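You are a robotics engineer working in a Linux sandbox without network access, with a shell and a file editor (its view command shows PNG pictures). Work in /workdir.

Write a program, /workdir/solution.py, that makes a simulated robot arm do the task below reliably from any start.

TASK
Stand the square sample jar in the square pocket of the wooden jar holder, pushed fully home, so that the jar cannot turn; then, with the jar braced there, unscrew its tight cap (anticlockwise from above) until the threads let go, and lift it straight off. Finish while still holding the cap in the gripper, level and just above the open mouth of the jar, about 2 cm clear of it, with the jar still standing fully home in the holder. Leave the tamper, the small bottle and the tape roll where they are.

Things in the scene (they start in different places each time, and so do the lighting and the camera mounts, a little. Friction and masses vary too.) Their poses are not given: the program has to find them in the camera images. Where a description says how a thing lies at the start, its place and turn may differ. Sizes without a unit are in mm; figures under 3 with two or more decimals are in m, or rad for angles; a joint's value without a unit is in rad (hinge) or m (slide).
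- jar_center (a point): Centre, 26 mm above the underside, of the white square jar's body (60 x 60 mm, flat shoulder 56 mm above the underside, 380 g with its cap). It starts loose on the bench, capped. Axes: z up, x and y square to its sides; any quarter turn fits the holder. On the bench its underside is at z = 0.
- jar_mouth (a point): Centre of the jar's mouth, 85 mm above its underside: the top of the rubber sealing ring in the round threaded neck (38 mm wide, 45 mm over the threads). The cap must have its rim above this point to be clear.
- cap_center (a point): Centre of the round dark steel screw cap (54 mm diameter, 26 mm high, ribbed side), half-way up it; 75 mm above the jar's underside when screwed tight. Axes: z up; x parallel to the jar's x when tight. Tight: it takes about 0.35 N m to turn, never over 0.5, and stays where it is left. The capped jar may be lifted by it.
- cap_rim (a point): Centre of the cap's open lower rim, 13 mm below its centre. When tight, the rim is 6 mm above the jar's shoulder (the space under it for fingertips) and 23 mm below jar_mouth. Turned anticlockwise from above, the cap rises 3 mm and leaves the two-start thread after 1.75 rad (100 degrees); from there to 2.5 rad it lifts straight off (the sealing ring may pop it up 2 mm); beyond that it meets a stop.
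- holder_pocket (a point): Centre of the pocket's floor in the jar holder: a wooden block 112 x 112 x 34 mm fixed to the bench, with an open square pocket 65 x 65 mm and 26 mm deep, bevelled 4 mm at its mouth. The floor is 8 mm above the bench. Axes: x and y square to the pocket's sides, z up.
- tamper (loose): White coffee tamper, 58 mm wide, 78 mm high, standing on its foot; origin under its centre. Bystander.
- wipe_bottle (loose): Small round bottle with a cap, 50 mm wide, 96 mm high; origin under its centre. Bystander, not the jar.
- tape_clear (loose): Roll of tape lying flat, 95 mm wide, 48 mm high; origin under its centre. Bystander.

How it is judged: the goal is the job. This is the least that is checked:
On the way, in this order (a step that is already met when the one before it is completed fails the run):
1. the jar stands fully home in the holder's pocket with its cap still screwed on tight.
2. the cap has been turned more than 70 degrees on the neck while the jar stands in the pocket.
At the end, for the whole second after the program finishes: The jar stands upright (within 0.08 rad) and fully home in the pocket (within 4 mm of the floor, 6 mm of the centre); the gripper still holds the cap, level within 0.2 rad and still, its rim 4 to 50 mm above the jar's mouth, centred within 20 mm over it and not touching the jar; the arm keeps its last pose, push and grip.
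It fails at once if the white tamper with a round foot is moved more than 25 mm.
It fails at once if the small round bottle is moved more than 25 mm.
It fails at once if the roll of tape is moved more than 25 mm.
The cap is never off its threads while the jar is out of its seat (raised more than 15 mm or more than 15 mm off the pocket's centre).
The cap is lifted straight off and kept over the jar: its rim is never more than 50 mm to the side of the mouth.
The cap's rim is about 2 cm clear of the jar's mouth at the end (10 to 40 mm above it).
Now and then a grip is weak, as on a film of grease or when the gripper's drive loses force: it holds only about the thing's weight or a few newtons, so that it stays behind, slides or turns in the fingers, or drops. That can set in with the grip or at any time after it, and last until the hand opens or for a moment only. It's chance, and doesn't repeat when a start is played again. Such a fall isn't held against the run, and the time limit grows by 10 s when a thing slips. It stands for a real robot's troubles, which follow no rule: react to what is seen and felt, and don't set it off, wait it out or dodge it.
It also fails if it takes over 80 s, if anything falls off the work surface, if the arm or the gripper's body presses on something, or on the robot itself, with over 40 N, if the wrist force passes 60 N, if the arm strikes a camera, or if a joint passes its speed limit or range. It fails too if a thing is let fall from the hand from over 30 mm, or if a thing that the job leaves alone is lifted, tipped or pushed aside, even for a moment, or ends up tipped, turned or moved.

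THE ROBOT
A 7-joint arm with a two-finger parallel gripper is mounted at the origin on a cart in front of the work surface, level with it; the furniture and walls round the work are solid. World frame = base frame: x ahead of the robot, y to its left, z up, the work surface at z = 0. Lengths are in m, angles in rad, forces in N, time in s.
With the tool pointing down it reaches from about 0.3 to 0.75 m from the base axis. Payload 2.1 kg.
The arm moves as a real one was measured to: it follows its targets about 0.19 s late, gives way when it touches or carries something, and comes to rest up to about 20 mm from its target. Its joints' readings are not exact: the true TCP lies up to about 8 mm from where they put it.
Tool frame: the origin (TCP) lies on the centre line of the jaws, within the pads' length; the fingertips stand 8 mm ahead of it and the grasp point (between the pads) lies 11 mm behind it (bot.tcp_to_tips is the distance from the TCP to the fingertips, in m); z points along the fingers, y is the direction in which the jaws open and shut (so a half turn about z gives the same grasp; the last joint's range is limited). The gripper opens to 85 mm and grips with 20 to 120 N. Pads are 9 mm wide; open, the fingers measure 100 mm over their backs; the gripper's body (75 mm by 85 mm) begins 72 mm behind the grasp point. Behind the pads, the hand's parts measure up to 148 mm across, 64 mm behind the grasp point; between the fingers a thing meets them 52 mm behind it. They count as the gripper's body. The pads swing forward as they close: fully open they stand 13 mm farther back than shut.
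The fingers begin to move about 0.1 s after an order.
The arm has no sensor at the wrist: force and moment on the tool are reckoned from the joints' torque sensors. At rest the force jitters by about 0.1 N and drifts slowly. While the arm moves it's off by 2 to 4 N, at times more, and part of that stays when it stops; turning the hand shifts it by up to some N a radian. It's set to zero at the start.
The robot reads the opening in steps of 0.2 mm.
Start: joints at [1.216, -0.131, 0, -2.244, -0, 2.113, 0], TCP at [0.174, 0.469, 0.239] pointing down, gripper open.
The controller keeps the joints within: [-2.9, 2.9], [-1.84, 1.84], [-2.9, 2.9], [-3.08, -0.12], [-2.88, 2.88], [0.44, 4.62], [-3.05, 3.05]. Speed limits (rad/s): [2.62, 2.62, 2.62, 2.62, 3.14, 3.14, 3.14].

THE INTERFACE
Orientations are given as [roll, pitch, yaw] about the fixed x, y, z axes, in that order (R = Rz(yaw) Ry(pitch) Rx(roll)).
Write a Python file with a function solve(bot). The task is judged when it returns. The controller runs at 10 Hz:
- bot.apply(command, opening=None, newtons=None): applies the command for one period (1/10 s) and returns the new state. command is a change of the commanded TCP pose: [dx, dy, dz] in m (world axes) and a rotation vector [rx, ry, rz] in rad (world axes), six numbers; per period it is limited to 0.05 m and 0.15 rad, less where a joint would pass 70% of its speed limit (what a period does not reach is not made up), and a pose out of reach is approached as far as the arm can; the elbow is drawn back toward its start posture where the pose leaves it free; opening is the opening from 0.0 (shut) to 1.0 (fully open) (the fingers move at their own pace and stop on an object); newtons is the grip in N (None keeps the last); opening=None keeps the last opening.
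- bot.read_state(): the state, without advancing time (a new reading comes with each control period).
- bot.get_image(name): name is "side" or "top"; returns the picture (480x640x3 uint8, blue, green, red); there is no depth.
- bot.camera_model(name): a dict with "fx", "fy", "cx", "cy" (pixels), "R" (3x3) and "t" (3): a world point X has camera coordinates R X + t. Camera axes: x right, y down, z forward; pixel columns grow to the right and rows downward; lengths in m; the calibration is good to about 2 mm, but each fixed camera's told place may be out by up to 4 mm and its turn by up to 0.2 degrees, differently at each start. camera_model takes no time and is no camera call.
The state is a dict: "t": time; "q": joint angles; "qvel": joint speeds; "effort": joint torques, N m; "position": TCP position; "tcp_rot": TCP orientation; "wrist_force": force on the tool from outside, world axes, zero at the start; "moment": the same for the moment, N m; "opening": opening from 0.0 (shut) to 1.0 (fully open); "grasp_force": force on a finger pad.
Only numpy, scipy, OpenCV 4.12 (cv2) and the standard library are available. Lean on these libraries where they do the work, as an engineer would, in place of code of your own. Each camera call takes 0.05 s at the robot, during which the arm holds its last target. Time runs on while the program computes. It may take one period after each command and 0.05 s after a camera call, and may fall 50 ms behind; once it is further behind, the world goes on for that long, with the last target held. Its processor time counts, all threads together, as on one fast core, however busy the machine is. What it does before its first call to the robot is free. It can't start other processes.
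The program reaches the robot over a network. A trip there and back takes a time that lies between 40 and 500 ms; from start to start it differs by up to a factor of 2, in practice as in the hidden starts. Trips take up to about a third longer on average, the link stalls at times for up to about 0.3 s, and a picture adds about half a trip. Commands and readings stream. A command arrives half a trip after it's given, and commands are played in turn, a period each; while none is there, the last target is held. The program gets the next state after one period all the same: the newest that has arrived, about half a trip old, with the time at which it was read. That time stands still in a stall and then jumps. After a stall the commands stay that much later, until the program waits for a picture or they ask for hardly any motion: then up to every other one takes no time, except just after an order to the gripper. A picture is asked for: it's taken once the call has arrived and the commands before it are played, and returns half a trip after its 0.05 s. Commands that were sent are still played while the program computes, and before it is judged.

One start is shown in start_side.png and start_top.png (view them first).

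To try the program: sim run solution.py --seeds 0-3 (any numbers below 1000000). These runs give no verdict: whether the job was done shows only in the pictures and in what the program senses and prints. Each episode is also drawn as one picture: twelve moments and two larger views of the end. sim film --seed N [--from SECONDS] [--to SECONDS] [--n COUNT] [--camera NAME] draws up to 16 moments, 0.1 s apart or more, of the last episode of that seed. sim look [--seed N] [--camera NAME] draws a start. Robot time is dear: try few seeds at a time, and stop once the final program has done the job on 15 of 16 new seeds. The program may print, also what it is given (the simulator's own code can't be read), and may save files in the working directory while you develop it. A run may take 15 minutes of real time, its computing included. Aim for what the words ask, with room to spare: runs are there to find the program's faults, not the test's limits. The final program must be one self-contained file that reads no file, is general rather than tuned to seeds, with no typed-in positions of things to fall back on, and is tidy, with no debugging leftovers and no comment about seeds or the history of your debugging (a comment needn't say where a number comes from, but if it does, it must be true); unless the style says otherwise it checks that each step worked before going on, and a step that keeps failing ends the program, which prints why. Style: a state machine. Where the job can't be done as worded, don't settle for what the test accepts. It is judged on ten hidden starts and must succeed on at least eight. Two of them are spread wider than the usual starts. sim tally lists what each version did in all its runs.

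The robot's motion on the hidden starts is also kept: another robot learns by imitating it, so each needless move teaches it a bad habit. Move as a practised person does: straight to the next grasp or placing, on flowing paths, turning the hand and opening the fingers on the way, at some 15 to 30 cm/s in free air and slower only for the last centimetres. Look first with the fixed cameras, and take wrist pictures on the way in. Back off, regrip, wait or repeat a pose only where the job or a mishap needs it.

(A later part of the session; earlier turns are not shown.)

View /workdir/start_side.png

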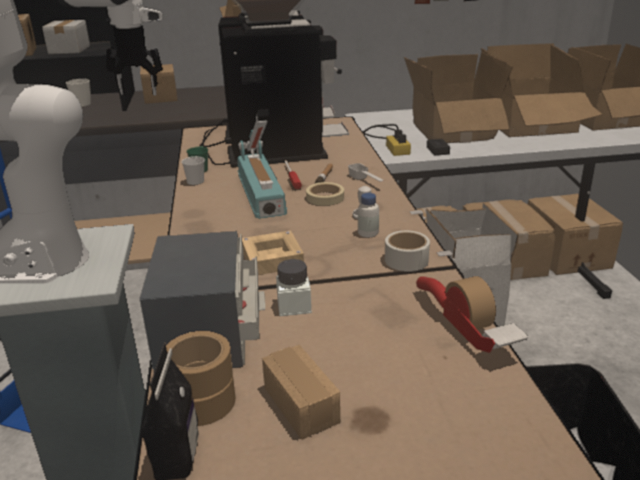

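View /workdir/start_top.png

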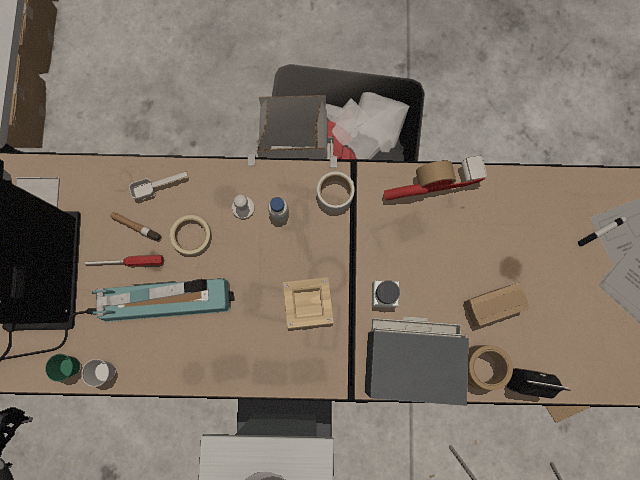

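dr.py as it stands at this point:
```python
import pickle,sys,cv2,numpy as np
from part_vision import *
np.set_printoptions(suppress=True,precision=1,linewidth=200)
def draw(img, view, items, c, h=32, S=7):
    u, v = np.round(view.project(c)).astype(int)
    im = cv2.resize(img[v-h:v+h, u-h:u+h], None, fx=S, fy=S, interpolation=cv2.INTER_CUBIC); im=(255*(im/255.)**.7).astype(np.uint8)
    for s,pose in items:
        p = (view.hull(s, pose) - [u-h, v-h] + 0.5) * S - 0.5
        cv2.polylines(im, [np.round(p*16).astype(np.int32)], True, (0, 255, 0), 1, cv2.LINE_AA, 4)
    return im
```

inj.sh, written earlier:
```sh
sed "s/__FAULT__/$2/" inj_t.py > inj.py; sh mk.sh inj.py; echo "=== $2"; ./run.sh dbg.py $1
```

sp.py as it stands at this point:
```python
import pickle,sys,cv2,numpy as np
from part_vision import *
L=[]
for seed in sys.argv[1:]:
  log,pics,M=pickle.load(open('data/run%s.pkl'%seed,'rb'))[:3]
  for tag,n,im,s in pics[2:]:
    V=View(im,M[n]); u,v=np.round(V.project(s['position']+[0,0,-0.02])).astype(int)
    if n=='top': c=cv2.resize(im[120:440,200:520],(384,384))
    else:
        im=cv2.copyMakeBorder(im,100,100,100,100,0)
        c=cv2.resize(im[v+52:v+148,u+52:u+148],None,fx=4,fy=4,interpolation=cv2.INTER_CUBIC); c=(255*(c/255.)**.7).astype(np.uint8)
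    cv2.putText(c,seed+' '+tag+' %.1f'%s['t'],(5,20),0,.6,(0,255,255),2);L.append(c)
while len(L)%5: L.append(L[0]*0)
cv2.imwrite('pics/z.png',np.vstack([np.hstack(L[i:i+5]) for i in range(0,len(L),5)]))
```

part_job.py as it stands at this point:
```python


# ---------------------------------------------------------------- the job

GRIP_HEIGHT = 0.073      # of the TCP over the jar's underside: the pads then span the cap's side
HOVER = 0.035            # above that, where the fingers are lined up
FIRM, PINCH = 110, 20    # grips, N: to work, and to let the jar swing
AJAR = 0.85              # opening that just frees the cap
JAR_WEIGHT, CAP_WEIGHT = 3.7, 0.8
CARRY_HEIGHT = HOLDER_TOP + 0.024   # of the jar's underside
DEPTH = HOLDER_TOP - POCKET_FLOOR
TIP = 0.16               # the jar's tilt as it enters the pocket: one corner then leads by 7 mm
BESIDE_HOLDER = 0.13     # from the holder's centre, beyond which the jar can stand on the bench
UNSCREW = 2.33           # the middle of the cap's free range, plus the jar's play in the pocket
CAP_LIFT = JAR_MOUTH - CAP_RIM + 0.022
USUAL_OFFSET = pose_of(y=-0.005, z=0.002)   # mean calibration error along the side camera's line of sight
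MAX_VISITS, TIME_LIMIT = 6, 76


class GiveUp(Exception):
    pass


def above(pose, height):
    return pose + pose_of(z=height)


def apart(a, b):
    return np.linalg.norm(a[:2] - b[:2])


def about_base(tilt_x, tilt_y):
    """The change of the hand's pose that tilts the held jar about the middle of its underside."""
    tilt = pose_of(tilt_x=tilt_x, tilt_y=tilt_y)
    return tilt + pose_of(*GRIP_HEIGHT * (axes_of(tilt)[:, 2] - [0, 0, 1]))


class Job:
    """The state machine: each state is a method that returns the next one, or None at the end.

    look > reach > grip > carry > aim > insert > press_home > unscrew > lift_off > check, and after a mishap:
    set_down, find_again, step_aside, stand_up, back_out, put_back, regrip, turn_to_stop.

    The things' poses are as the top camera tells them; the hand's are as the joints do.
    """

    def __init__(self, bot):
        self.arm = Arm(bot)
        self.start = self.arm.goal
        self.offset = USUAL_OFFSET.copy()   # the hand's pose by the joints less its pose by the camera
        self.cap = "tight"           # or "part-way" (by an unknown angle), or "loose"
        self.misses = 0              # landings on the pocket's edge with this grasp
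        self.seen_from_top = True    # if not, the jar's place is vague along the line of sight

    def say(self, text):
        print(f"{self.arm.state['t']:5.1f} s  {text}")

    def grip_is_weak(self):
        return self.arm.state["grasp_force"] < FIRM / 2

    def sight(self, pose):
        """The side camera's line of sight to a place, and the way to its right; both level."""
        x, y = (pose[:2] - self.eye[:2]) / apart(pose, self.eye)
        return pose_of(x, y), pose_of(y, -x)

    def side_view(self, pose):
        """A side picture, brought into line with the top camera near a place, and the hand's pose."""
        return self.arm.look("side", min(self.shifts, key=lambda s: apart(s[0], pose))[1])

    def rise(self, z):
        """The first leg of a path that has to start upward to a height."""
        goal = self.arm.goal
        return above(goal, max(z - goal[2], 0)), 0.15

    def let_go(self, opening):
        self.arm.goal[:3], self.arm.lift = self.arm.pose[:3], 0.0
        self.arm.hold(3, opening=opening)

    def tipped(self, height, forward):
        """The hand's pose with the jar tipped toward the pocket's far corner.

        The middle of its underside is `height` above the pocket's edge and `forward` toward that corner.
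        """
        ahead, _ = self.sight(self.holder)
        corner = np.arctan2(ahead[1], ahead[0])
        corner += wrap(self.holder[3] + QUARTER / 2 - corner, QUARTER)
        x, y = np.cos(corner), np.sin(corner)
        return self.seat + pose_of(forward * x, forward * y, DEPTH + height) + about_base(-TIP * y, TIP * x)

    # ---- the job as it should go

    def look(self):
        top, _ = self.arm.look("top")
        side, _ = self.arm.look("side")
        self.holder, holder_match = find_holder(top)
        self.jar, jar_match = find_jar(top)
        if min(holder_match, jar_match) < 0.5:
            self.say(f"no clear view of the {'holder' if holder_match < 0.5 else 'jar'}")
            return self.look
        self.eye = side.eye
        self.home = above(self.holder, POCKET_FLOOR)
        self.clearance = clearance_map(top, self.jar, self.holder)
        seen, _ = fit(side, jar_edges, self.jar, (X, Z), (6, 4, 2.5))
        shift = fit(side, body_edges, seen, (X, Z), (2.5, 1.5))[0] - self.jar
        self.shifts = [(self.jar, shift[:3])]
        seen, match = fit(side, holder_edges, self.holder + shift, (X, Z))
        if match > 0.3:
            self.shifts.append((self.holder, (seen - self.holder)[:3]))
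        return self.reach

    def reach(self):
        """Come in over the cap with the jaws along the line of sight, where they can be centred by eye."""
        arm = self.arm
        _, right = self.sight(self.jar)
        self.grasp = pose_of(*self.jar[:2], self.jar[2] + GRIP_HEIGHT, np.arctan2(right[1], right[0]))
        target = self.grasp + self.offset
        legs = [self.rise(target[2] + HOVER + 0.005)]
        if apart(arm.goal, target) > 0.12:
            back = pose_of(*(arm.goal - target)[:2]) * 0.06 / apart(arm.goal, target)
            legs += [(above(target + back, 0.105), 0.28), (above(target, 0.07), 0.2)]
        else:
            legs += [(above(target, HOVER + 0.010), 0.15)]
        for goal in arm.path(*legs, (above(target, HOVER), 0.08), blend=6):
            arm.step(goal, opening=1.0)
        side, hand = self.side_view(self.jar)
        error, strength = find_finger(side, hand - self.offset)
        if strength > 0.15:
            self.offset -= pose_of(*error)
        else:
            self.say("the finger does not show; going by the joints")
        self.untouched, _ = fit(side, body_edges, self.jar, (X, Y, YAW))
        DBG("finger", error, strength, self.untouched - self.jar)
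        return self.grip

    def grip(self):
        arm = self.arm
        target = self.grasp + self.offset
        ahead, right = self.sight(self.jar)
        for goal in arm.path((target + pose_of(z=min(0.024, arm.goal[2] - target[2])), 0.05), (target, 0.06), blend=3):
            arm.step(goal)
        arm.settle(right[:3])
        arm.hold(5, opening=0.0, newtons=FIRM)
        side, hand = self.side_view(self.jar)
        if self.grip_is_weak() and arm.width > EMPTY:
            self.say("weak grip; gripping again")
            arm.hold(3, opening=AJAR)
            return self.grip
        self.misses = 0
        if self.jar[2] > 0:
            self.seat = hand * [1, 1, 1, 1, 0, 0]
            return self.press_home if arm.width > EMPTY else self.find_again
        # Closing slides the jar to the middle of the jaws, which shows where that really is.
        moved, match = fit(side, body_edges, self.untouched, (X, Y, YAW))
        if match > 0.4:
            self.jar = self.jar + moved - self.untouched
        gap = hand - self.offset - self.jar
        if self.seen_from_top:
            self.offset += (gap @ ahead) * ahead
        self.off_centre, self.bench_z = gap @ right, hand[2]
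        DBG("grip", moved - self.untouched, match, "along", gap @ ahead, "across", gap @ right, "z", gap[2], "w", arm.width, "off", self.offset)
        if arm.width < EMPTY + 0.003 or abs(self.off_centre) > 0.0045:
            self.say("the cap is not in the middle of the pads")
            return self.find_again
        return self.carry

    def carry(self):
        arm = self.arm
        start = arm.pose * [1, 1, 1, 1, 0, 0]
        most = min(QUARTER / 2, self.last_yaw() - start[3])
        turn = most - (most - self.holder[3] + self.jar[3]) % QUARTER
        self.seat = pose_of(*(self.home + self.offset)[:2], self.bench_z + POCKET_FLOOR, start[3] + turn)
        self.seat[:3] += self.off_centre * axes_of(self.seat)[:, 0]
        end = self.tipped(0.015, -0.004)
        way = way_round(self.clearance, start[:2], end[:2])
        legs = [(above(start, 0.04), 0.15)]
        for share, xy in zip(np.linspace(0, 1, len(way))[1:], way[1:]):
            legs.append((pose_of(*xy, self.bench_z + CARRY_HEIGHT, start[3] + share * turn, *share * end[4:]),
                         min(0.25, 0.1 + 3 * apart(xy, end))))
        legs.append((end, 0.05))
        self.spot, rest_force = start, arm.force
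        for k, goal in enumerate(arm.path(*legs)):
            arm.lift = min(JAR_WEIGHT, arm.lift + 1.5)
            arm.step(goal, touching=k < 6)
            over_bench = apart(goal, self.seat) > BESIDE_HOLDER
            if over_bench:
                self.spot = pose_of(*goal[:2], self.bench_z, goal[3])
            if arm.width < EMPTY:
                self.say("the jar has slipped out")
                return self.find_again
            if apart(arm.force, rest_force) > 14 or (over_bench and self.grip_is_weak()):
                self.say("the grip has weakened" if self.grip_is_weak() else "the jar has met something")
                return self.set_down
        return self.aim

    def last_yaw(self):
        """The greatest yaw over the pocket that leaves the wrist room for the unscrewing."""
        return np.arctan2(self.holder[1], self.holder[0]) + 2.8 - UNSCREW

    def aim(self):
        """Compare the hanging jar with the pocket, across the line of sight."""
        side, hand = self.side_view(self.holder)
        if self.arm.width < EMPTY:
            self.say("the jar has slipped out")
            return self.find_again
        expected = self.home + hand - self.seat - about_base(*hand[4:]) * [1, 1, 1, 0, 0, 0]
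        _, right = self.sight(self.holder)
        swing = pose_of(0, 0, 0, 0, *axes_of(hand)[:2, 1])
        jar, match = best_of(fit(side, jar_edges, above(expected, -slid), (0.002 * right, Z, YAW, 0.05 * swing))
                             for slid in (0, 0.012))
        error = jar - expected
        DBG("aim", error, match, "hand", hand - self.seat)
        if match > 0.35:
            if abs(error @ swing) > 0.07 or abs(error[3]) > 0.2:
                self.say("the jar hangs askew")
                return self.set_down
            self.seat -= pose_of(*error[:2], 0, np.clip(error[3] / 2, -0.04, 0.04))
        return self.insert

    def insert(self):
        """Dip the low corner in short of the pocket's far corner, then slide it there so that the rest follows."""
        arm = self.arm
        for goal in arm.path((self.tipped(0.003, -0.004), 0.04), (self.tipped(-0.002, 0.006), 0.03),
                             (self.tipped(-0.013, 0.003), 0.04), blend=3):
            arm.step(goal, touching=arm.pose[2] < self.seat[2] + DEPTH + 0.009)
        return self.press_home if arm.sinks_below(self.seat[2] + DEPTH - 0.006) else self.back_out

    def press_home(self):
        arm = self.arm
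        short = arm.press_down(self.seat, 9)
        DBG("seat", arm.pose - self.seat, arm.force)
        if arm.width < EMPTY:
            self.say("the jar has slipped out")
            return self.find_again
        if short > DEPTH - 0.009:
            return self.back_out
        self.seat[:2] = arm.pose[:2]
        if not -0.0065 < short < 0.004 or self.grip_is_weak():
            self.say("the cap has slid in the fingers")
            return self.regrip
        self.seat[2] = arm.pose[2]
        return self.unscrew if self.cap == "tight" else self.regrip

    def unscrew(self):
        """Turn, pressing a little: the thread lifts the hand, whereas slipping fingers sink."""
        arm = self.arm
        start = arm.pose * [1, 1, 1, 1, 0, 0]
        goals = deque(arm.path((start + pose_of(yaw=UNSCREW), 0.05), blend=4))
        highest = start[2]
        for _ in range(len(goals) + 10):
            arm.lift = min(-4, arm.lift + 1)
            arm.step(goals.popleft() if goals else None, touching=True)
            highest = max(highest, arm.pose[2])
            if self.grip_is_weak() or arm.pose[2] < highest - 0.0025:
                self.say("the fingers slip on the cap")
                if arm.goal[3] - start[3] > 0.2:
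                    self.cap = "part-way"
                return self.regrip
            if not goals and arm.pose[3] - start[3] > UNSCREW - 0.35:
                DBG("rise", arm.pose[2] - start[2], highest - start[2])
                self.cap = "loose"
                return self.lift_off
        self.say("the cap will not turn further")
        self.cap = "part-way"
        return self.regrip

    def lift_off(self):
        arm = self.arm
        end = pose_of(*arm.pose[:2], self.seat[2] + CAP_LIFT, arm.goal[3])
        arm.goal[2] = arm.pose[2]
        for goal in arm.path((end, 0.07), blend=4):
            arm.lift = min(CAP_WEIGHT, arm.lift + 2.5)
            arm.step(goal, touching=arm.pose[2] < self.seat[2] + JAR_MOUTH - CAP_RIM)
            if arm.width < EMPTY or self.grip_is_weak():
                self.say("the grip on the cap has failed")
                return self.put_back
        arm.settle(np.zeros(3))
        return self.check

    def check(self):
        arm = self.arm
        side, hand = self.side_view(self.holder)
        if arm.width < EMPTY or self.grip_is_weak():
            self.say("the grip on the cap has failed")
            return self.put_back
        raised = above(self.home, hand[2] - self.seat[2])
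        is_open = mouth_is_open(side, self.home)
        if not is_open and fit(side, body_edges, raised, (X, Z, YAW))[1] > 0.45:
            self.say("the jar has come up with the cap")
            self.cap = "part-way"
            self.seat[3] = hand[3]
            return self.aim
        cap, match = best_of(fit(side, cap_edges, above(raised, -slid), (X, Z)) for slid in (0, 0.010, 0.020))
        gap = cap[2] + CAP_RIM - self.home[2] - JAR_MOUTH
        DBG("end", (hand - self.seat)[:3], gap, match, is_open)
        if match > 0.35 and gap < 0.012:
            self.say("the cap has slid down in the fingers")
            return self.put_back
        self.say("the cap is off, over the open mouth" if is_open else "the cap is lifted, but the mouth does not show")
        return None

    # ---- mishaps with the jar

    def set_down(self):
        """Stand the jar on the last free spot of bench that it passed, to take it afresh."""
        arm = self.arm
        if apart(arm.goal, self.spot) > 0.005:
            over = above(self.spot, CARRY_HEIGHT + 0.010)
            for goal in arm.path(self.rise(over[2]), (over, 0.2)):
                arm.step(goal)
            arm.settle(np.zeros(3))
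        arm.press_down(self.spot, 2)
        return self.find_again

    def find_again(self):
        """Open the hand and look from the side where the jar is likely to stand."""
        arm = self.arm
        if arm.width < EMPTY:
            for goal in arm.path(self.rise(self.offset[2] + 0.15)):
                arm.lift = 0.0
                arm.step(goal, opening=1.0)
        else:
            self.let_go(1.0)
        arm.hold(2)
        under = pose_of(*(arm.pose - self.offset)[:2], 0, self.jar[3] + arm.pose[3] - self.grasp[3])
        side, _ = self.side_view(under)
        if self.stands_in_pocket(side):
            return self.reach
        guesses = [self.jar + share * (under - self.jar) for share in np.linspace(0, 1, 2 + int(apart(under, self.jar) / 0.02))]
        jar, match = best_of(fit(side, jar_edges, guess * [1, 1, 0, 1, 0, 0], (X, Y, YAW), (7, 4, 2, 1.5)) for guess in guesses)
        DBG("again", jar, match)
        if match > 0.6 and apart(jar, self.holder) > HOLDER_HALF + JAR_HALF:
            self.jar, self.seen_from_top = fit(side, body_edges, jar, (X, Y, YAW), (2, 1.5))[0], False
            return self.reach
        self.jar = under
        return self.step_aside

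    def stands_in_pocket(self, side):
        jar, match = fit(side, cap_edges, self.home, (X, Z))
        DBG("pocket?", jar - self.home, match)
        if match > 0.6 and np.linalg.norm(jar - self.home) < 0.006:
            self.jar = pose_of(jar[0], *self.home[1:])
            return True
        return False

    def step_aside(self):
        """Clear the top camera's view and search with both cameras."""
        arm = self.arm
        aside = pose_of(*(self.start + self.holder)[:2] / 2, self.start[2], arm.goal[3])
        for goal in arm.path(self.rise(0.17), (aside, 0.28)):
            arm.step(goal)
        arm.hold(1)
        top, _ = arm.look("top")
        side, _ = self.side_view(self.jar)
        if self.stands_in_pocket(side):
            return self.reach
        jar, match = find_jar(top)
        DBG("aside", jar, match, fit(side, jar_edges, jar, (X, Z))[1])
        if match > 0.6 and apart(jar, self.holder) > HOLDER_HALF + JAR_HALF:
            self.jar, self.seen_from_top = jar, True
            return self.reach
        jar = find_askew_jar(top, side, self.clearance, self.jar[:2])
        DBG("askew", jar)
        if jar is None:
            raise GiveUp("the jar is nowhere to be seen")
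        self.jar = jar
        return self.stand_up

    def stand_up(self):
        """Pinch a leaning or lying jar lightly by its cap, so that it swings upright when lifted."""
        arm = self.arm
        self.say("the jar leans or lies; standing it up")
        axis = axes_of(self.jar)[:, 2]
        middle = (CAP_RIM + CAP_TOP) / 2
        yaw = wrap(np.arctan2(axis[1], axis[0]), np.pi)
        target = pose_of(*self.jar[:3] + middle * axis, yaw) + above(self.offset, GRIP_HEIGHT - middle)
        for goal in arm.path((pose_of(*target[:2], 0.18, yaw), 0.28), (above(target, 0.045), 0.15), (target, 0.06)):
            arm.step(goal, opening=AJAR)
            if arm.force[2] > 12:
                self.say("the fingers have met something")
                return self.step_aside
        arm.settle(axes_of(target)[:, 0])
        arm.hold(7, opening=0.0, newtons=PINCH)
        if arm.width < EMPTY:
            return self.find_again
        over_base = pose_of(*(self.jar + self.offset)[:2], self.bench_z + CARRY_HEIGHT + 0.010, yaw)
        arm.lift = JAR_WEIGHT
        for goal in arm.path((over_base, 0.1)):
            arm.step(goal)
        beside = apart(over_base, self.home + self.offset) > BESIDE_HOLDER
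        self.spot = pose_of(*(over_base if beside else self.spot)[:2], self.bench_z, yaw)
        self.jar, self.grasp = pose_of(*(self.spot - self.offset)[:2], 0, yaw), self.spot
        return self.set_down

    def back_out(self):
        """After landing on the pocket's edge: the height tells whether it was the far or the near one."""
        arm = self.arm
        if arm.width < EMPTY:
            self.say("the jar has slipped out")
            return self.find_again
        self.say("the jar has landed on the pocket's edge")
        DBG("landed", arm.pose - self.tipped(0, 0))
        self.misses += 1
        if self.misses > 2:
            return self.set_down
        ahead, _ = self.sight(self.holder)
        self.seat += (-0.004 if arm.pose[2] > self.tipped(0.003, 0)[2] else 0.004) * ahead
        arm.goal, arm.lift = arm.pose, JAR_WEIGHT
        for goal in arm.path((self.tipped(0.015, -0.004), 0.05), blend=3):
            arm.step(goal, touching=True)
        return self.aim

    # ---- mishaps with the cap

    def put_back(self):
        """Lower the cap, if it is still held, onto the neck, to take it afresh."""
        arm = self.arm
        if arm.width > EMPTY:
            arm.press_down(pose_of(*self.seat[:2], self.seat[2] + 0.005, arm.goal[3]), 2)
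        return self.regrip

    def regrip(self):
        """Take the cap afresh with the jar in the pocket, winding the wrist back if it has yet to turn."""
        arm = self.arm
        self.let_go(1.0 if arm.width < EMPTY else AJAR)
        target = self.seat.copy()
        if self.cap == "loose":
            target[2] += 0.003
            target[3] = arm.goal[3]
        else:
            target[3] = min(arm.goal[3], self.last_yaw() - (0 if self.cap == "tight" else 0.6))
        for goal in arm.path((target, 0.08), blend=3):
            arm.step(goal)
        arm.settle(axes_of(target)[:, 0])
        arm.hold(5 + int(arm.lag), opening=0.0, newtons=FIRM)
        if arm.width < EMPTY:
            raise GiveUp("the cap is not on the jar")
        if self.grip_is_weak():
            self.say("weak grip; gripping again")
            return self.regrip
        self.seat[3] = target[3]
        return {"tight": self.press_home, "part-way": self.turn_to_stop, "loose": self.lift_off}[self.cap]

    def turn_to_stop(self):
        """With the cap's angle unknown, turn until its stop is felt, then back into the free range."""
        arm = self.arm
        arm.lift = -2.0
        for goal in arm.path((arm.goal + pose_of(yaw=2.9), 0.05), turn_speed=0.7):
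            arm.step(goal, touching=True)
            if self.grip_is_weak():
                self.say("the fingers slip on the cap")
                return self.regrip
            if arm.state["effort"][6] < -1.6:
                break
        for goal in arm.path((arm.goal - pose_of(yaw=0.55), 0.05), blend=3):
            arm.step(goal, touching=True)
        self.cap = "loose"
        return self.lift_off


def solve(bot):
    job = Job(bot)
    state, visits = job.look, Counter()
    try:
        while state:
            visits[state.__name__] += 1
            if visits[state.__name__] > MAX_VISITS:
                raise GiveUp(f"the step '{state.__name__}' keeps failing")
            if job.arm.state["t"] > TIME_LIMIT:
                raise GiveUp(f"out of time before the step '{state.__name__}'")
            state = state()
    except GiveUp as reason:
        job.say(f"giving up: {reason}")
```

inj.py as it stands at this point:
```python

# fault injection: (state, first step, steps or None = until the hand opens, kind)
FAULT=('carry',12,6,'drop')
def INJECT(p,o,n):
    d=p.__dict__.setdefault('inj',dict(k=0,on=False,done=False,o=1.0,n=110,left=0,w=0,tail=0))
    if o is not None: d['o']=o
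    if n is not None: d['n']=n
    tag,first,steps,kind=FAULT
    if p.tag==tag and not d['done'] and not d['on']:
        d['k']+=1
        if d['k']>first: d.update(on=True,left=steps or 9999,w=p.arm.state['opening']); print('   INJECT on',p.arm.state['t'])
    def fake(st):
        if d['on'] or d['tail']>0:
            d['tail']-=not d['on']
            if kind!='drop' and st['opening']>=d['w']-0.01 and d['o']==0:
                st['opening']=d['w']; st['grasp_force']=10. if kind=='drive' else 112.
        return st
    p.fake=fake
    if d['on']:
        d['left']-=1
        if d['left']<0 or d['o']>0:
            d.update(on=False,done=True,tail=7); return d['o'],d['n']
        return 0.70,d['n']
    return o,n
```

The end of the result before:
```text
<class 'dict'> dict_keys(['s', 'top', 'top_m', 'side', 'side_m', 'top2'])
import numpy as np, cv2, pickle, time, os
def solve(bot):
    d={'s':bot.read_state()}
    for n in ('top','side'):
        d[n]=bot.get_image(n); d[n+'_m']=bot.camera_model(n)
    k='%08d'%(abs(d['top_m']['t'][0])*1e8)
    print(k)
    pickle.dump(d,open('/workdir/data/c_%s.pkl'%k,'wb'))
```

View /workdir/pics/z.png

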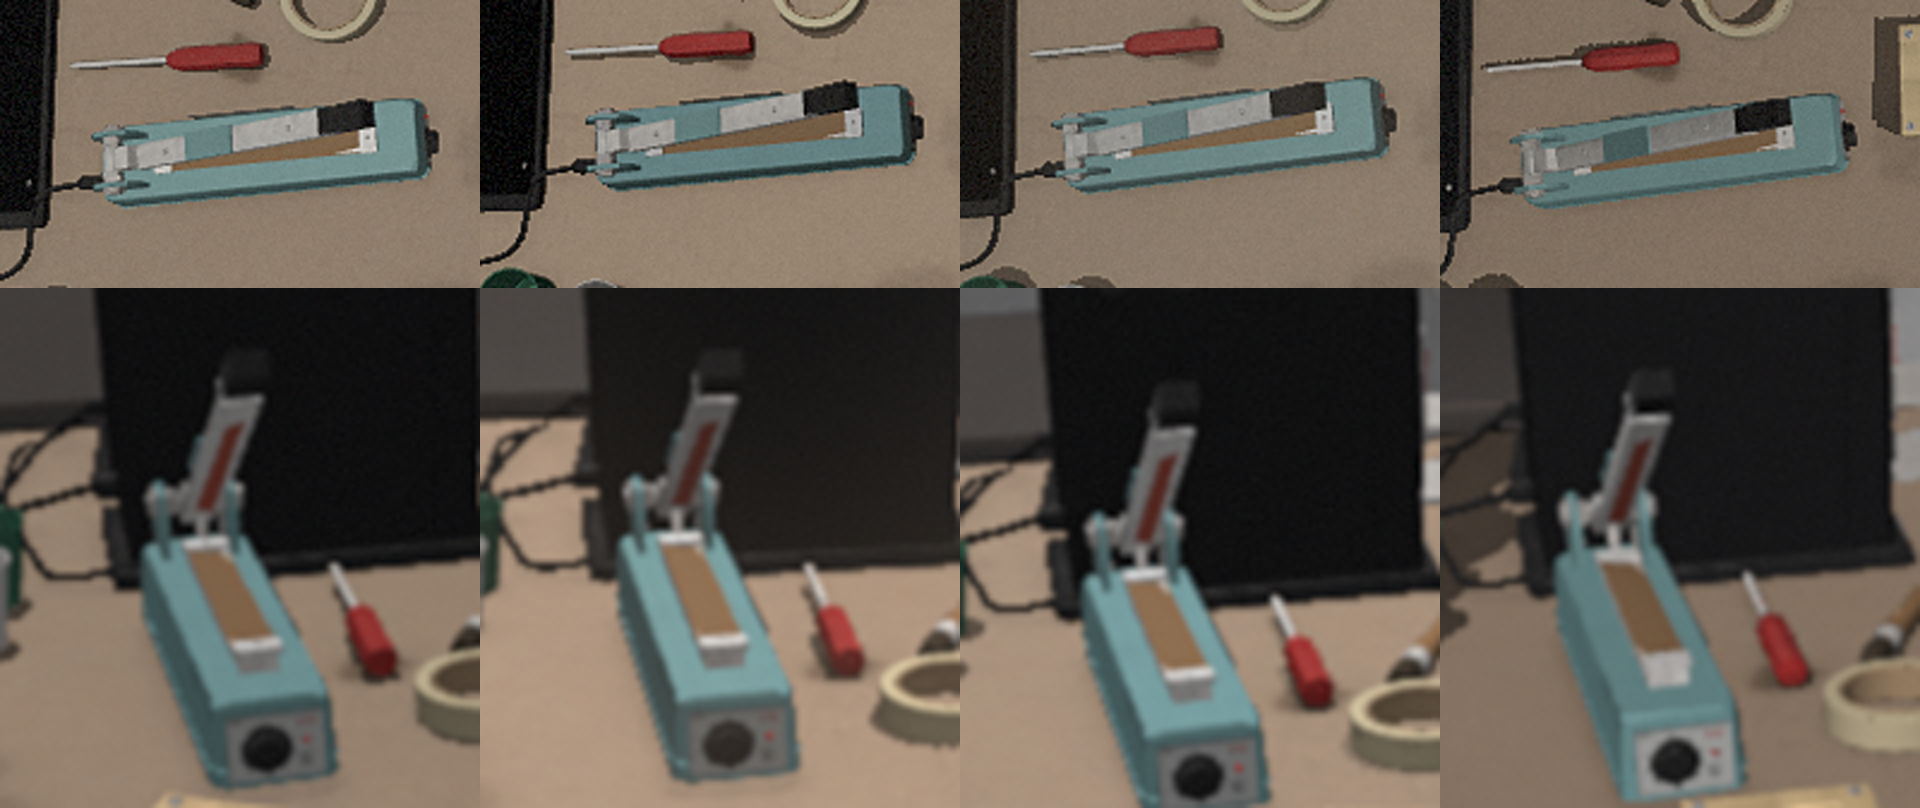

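```bash
cd /workdir && python3 - <<'P'
from dr import *
log,pics,M=pickle.load(open('data/run0.pkl','rb'))[:3]
t,s=View(pics[0][2],M['top']),View(pics[1][2],M['side'])
print('eyes',t.eye*1e3,s.eye*1e3)
def tri(a,b):
    r=least_squares(lambda X:np.r_[t.project(X)-a,s.project(X)-b],[.5,.2,.1]); return r.x*1e3,r.fun
print('tip',tri((215.8,287),(261.2,121)))
print('hinge',tri((60+117/2.4,240+158/2.4),(200+197/4,100+(497-288)/4)))
print('nose',tri((60+420/2.4,240+137/2.4),(200+275/4,100+(700-288)/4)))
tip=tri((215.8,287),(261.2,121))[0]/1e3
for seed in list(range(4))+list(range(9,17))+[20,21,22,24]:
    log,pics,M=pickle.load(open('data/run%s.pkl'%seed,'rb'))[:3]
    P=np.array([l[2]['position'] for l in log]);d=np.linalg.norm(P[:,:2]-tip[:2],axis=1);k=d[:35].argmin()
    print(seed,'reach: min dist %.0f at'%(d[k]*1e3),P[k]*1e3,' later %.0f'%(d[35:].min()*1e3))
for seed in range(20):
    d=pickle.load(open('data/s%d.pkl'%seed,'rb')); t=View(d['top'],d['top_m'])
    print(seed,find_holder(t)[0][:2]*1e3,find_jar(t)[0][:2]*1e3)
P
```

```text
eyes [ 376.2  -92.5 1371.9] [  410.1 -1285.7   646. ]
tip (array([486.6, 113.1, 262.3]), array([-0. ,  1.2,  1.4, -0.2]))
hinge (array([460.6, 382.9, 102.4]), array([-0. ,  0.4,  0.5, -0.1]))
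nose (array([486.9, 104.3,  63.3]), array([ 0. , -0.4, -0.5,  0.1]))
0 reach: min dist 71 at [431.8  67.3 205.5]  later 150
1 reach: min dist 98 at [410.6  51.6 201.9]  later 138
2 reach: min dist 172 at [319.7  70.4 213. ]  later 178
3 reach: min dist 129 at [368.5  62.1 210.6]  later 249
9 reach: min dist 96 at [409.5  55.4 207.9]  later 300
10 reach: min dist 139 at [353.2  75.1 209.5]  later 221
11 reach: min dist 159 at [331.1  79.5 213.2]  later 200
12 reach: min dist 168 at [321.5  83.6 215.6]  later 202
13 reach: min dist 118 at [382.4  57.2 205.2]  later 167
14 reach: min dist 121 at [371.4  76.4 208.3]  later 192
15 reach: min dist 139 at [356.7  63.4 208.7]  later 251
16 reach: min dist 67 at [428.6  79.7 208.9]  later 219
20 reach: min dist 162 at [327.8  83.3 215.1]  later 128
21 reach: min dist 132 at [363.   66.6 212.1]  later 188
22 reach: min dist 83 at [417.   67.5 208. ]  later 177
24 reach: min dist 103 at [399.8  58.1 204.1]  later 239
0 [445.8 -26.8] [ 639.9 -232. ]
1 [520.8 -10.3] [ 575.3 -210.9]
2 [585.2 -32.9] [ 488.8 -385.8]
3 [ 500.8 -135.9] [ 579.5 -348.8]
4 [593.7  52. ] [ 539.2 -384.3]
5 [621.5 -65.2] [ 508.5 -389.6]
6 [ 615.7 -106.8] [ 605.9 -280.1]
7 [ 470.  -127.9] [ 583.  -275.7]
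8 [428.6 -90.2] [ 633.9 -330.7]
9 [ 487.7 -181.8] [ 622.  -280.7]
10 [ 505.5 -113.1] [ 511.3 -248.2]
11 [587.8 -65.8] [ 512.3 -361. ]
12 [585.6 -55.6] [ 511.8 -407.9]
13 [596.  -26.2] [ 541.6 -220.3]
14 [627.6  -9.3] [ 545.4 -240.2]
15 [ 577.  -119.4] [ 515.9 -263.9]
16 [550.  -96.8] [ 668.7 -254.6]
17 [588.3 -87.7] [ 553.5 -380.5]
18 [596.3 -51.7] [ 643.2 -287.9]
19 [550.9 -13.9] [ 587.9 -276.2]
```

```bash
cd /workdir && python3 - <<'P'
from dr import *
exec(open('full.py').read())
L=[]
for seed,tag in ((1,'grip'),(1,'aim'),(1,'check'),(20,'check')):
    log,pics,M=pickle.load(open('data/run%s.pkl'%seed,'rb'))[:3]
    _,n,im,s=[p for p in pics if p[0]==tag][-1]
    v=View(im,M[n]); p=s['position']
    rotation, point = np.eye(3), np.zeros(3)
    for (a, d, alpha), angle in zip(LINKS, s["q"]):
        point = point + a * rotation[:, 0]; rotation = rotation @ Rotation.from_euler("XZ", [alpha, angle]).as_matrix(); point = point + d * rotation[:, 2]
    print(p*1e3,point*1e3,s['tcp_rot'][2]*57.3, np.arctan2(*(rotation@[1,1,0])[1::-1])*57.3)
    u,w=np.round(v.project(p+[0,0,.13])).astype(int);h=90;S=5
    im=cv2.copyMakeBorder(im,100,100,100,100,0)
    c=cv2.resize(im[w+100-h:w+100+h,u+100-h:u+100+h],None,fx=S,fy=S,interpolation=cv2.INTER_CUBIC); c=(255*(c/255.)**.6).astype(np.uint8)
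    for r,z,col in ((.09,.18,(0,255,0)),(.05,.15,(0,0,255))):
        q=(v.project(ring(r,z)+p)-[u-h,w-h]+.5)*S
        cv2.polylines(c,[q.astype(np.int32)],True,col,1)
    q=(v.project(np.array([.4866,.113,.262]))-[u-h,w-h]+.5)*S; cv2.circle(c,tuple(q.astype(int)),5,(255,0,255),2)
    L.append(c)
cv2.imwrite('pics/z.png',np.vstack([np.hstack(L[:2]),np.hstack(L[2:])]))
P
```

View /workdir/pics/z.png

```text
[ 581.8 -216.    70.9] [ 581.7 -214.9  254.3] -7.708376463545795 -52.71142054611328
[523.3 -19.4 116.8] [523.8 -18.5 300.2] 0.29160961326610896 -44.711108465376725
[526.  -22.4 125.7] [527.6 -21.9 309.1] 133.73288578044637 88.73108481653854
[541.8 -17.6 129.5] [543.7 -17.9 312.9] 130.76102808487153 85.75893464594827
```

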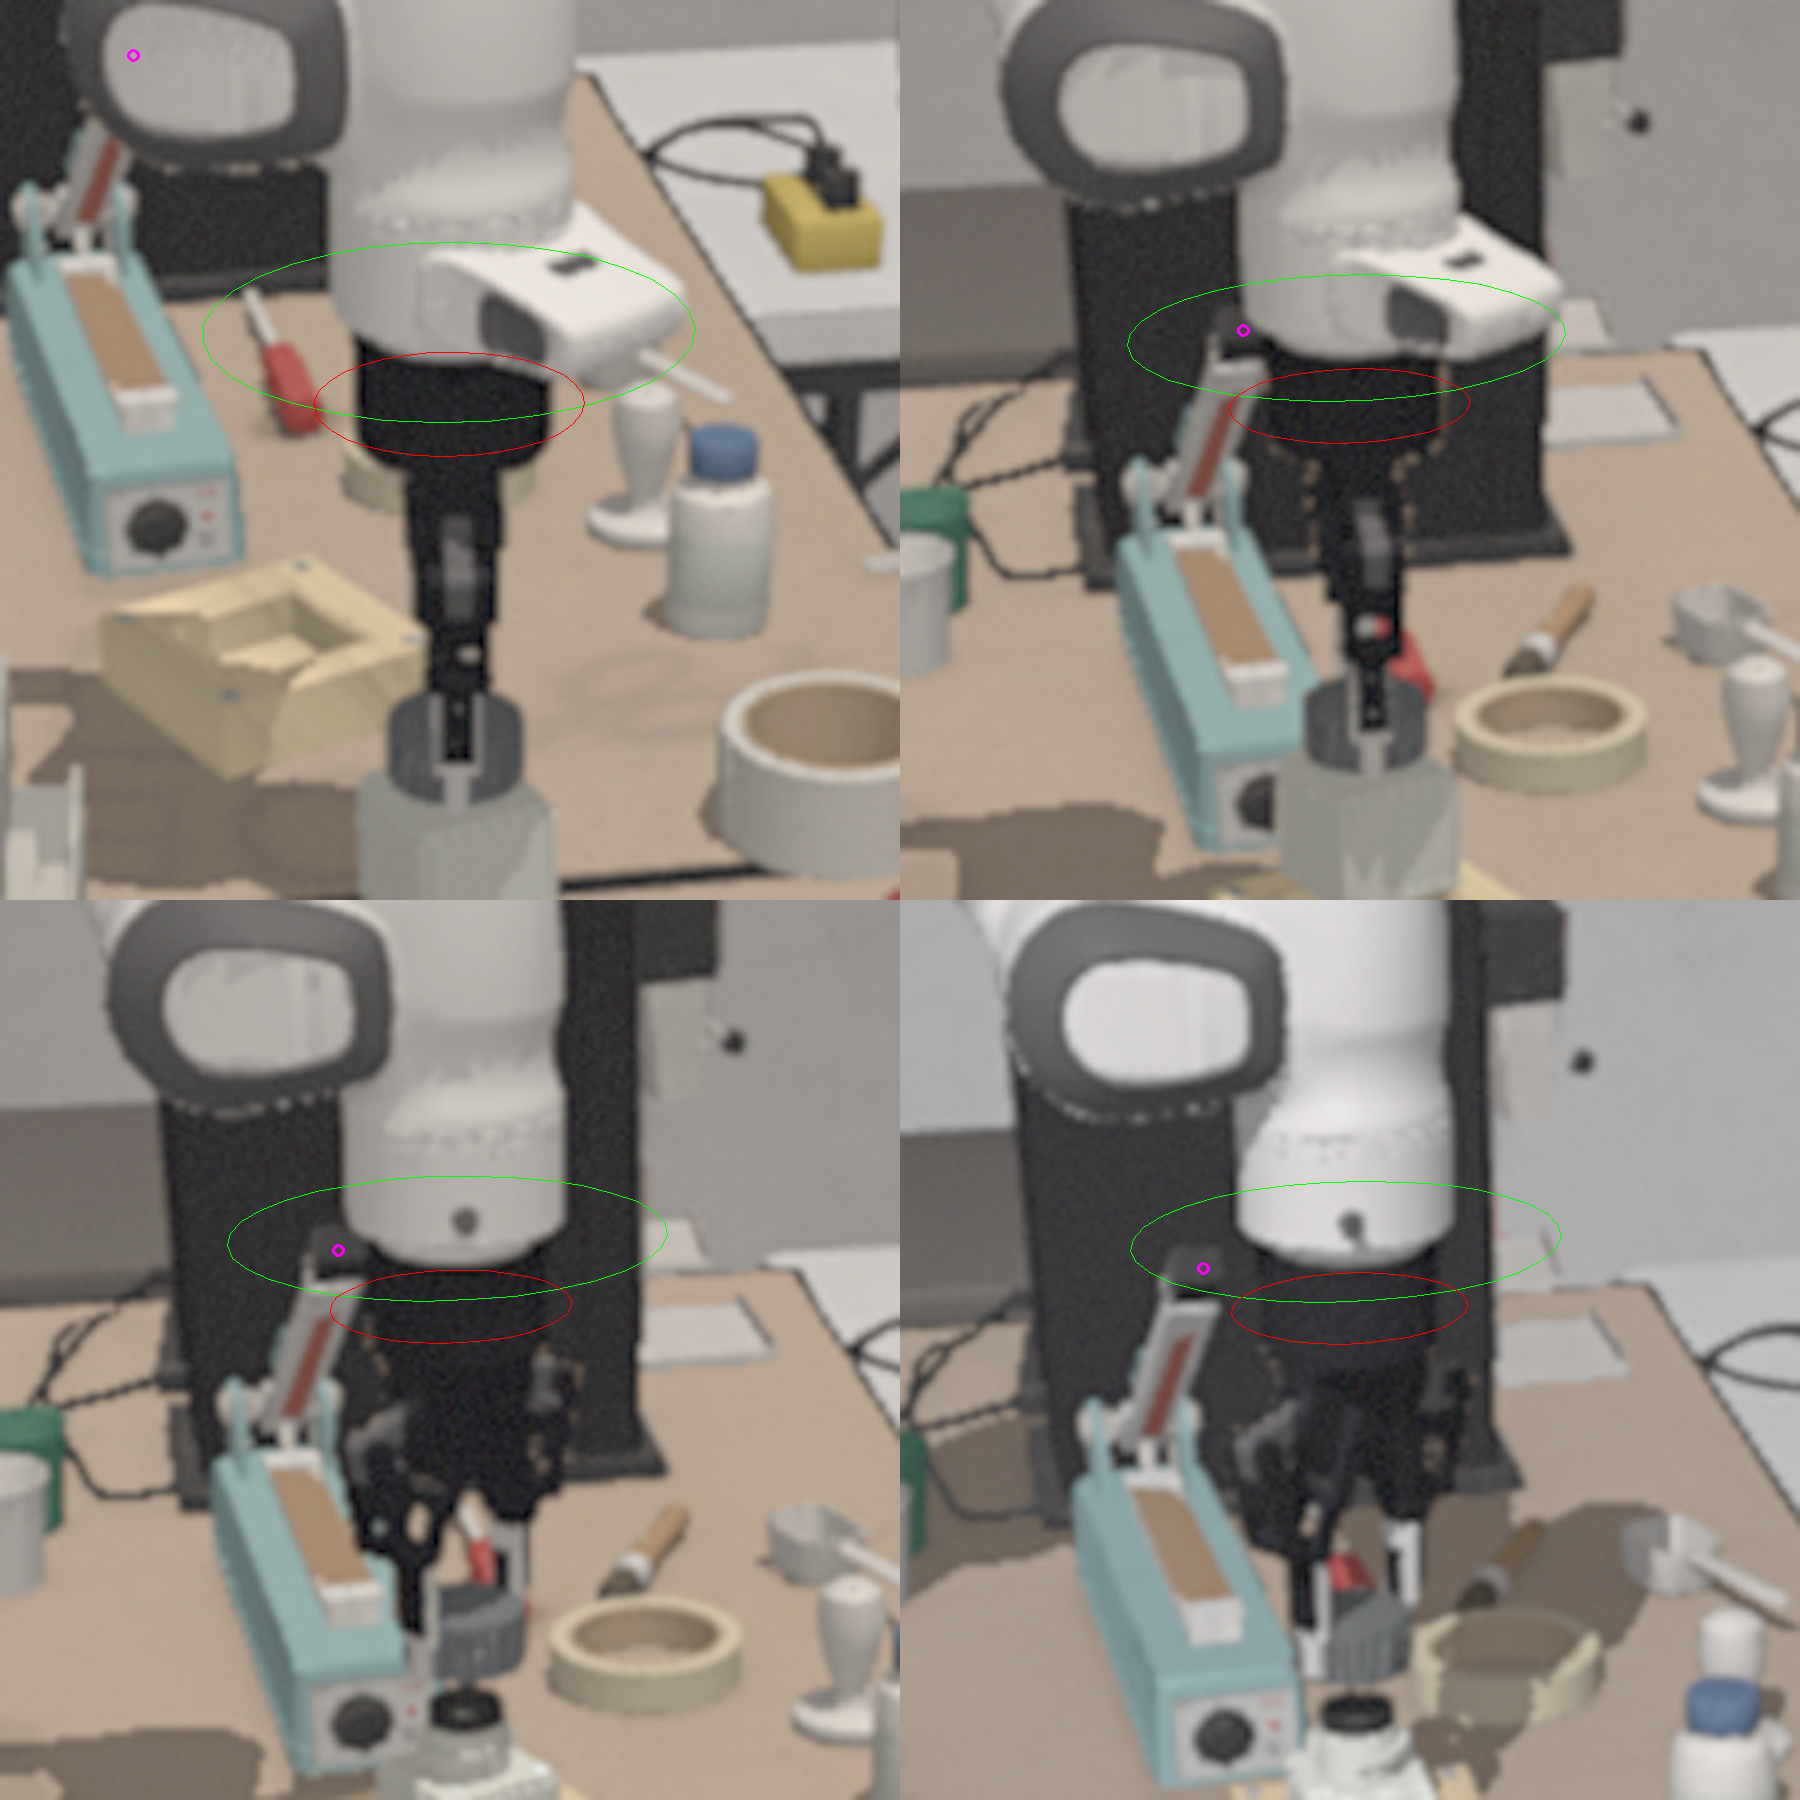

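```bash
cd /workdir && python3 - <<'P'
s=open('part_job.py').read()
s=s.replace('''MAX_VISITS, TIME_LIMIT''','''LEVER = pose_of(0.487, 0.113)   # tip of the heat sealer's raised lever, the one tall fixture near the work
LEVER_BERTH = 0.135
ASIDE = pose_of(0.32, -0.06, 0.22)          # where the hand hides none of the work from the top camera
MAX_VISITS, TIME_LIMIT''')
s=s.replace('''def about_base(''','''def bearing(a, b):
    return np.arctan2(b[1] - a[1], b[0] - a[0])


def past_lever(start, end):
    """The pose, if one is needed, by way of which a straight move gives the lever its berth."""
    share = (LEVER - start)[:2] @ (end - start)[:2] / apart(start, end) ** 2
    nearest = start + share * (end - start)
    if not 0.1 < share < 0.9 or apart(nearest, LEVER) > LEVER_BERTH:
        return []
    side = bearing(start, end) - QUARTER
    return [pose_of(*LEVER[:2] + LEVER_BERTH * np.array([np.cos(side), np.sin(side)]), *nearest[2:])]


def about_base(''')
s=s.replace('''            legs += [(above(target + back, 0.105), 0.28), (above(target, 0.07), 0.2)]
''','''            near = above(target + back, 0.105)
            legs += [(pose, 0.28) for pose in (*past_lever(arm.goal, near), near)] + [(above(target, 0.07), 0.2)]
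''')
s=s.replace('''        """The hand's pose with the jar tipped toward the pocket's far corner.
''','''        """The hand's pose with the jar tipped toward a corner of the pocket, away from the fixtures.
''')
s=s.replace('''        ahead, _ = self.sight(self.holder)
        corner = np.arctan2(ahead[1], ahead[0])
        corner += wrap(self.holder[3] + QUARTER / 2 - corner, QUARTER)
        x, y = np.cos(corner), np.sin(corner)
''','''        corner = (self.holder[3] + QUARTER / 2) % QUARTER - QUARTER
        x, y = np.cos(corner), np.sin(corner)
''')
s=s.replace('''        """The greatest yaw over the pocket that leaves the wrist room for the unscrewing."""
        return np.arctan2(self.holder[1], self.holder[0]) + 2.8 - UNSCREW
''','''        """The greatest yaw over the pocket from which the wrist has room for the unscrewing."""
        if apart(self.holder, LEVER) < 0.115:
            return bearing(self.holder, LEVER) - 0.2 - UNSCREW
        return bearing(pose_of(), self.holder) + 2.8 - UNSCREW
''')
s=s.replace('''        aside = pose_of(*(self.start + self.holder)[:2] / 2, self.start[2], arm.goal[3])
        for goal in arm.path(self.rise(0.17), (aside, 0.28)):''','''        for goal in arm.path(self.rise(0.18), (ASIDE + pose_of(yaw=arm.goal[3]), 0.28)):''')
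s=s.replace("        self.start = self.arm.goal\n","")
s=s.replace('''"""Dip the low corner in short of the pocket's far corner, then slide it there so that the rest follows."""''','''"""Dip the low corner in short of the pocket's corner, then slide it there, so that the rest follows."""''')
s=s.replace('''        ahead, _ = self.sight(self.holder)
        self.seat += (-0.004 if arm.pose[2] > self.tipped(0.003, 0)[2] else 0.004) * ahead
''','''        too_far = arm.pose[2] > self.tipped(0.003, 0)[2]
        self.seat += self.tipped(0, -0.005 if too_far else 0.005) - self.tipped(0, 0)
''')
s=s.replace("the height tells whether it was the far or the near one.","the height tells whether the low corner was too far on.")
s=s.replace("self.tipped(0.015, -0.004)","self.tipped(0.015, -0.005)").replace("self.tipped(0.003, -0.004)","self.tipped(0.003, -0.005)")
open('part_job.py','w').write(s)
P
sh inj.sh 23 "('carry',12,6,'drop')"; python3 sp.py 23
```

View /workdir/pics/z.png

```text
=== ('carry',12,6,'drop')
seed 23: ran (47.46 s, 0.52 s of it while the program computed)
  peaks (forces smoothed over 0.04 s; joint_speed as a share of its limit): {'wrist_N': 13.79, 'joint_speed': 0.42}
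           finger [ 1.9 -0.5 -0.3] 0.64870006 [ 0.  -0.1  0.   1.3  0.   0. ]
           grip [-0.5 -1.5  0.   0.9  0.   0. ] 0.8667 along 0.0019 across -0.0005 z 0.0728 w 0.0489 off [-1.6 -2.7  2.3  0.   0.   0. ]
       INJECT on 8.1333
      9.3 s  the jar has slipped out
           pocket? [12.3  0.  -3.5  0.   0.   0. ] 0.2083
           again [ 633.8 -212.8    0.    67.     0.     0. ] 0.1759
           pocket? [ 9.2  0.  -5.   0.   0.   0. ] 0.1458
           aside [676.6  -7.4   0.   28.5   0.    0. ] 0.2952 0.0917
           askew [622.2  -8.5  52.   64.9   1.2  74.6]
     13.3 s  the jar leans or lies; standing it up
           pocket? [7.1 0.  0.4 0.  0.  0. ] 0.3333
           again [ 627.5 -176.3    0.    -0.9    0.     0. ] 0.2407
           pocket? [4.5 0.  0.  0.  0.  0. ] 0.1250
           aside [ 578.4 -118.8    0.    73.5    0.     0. ] 0.9907 0.7103
           finger [-1.1  0.8  1.3] 0.5409715 [-0.2 -0.1  0.  -0.   0.   0. ]
           grip [ 0.4 -2.   0.  -0.4  0.   0. ] 0.9831 along 0.0008 across -0.0002 z 0.0721 w 0.0494 off [-0.4 -2.6  1.   0.   0.   0. ]
           aim [ 0.9 -0.2 -3.9  0.8 -0.1 -0.3] 0.6262 hand [ 2.4 -6.5 36.6  0.2  8.   3.7]
     35.2 s  the jar has landed on the pocket's edge
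           landed [ 0.9  1.1 -1.2 -0.   0.4 -0.4]
           aim [ 1.6 -0.3 -8.5 -8.3  0.8  3.2] 0.6542 hand [ 3.3 -5.3 36.   0.1  8.7  3.7]
     38.3 s  the jar has landed on the pocket's edge
           landed [ 4.1  1.1  8.2 -0.1  0.2 -0.7]
           aim [-1.6  0.3 -5.5 -6.4  0.6  3.1] 0.6729 hand [ 5.8 -5.2 34.7 -0.   8.7  3.5]
           seat [-2.9  2.1  1.6 -0.1 -0.5  0.3] [-4139.  -1466.7 14458. ]
           rise 0.0041 0.0041
           end [ 0.2 -4.3 42. ] 0.0174 0.5417 True
     46.0 s  the cap is off, over the open mouth
seed 23 drawn, picture: /workdir/pics/film_55_23.png
1 run
```

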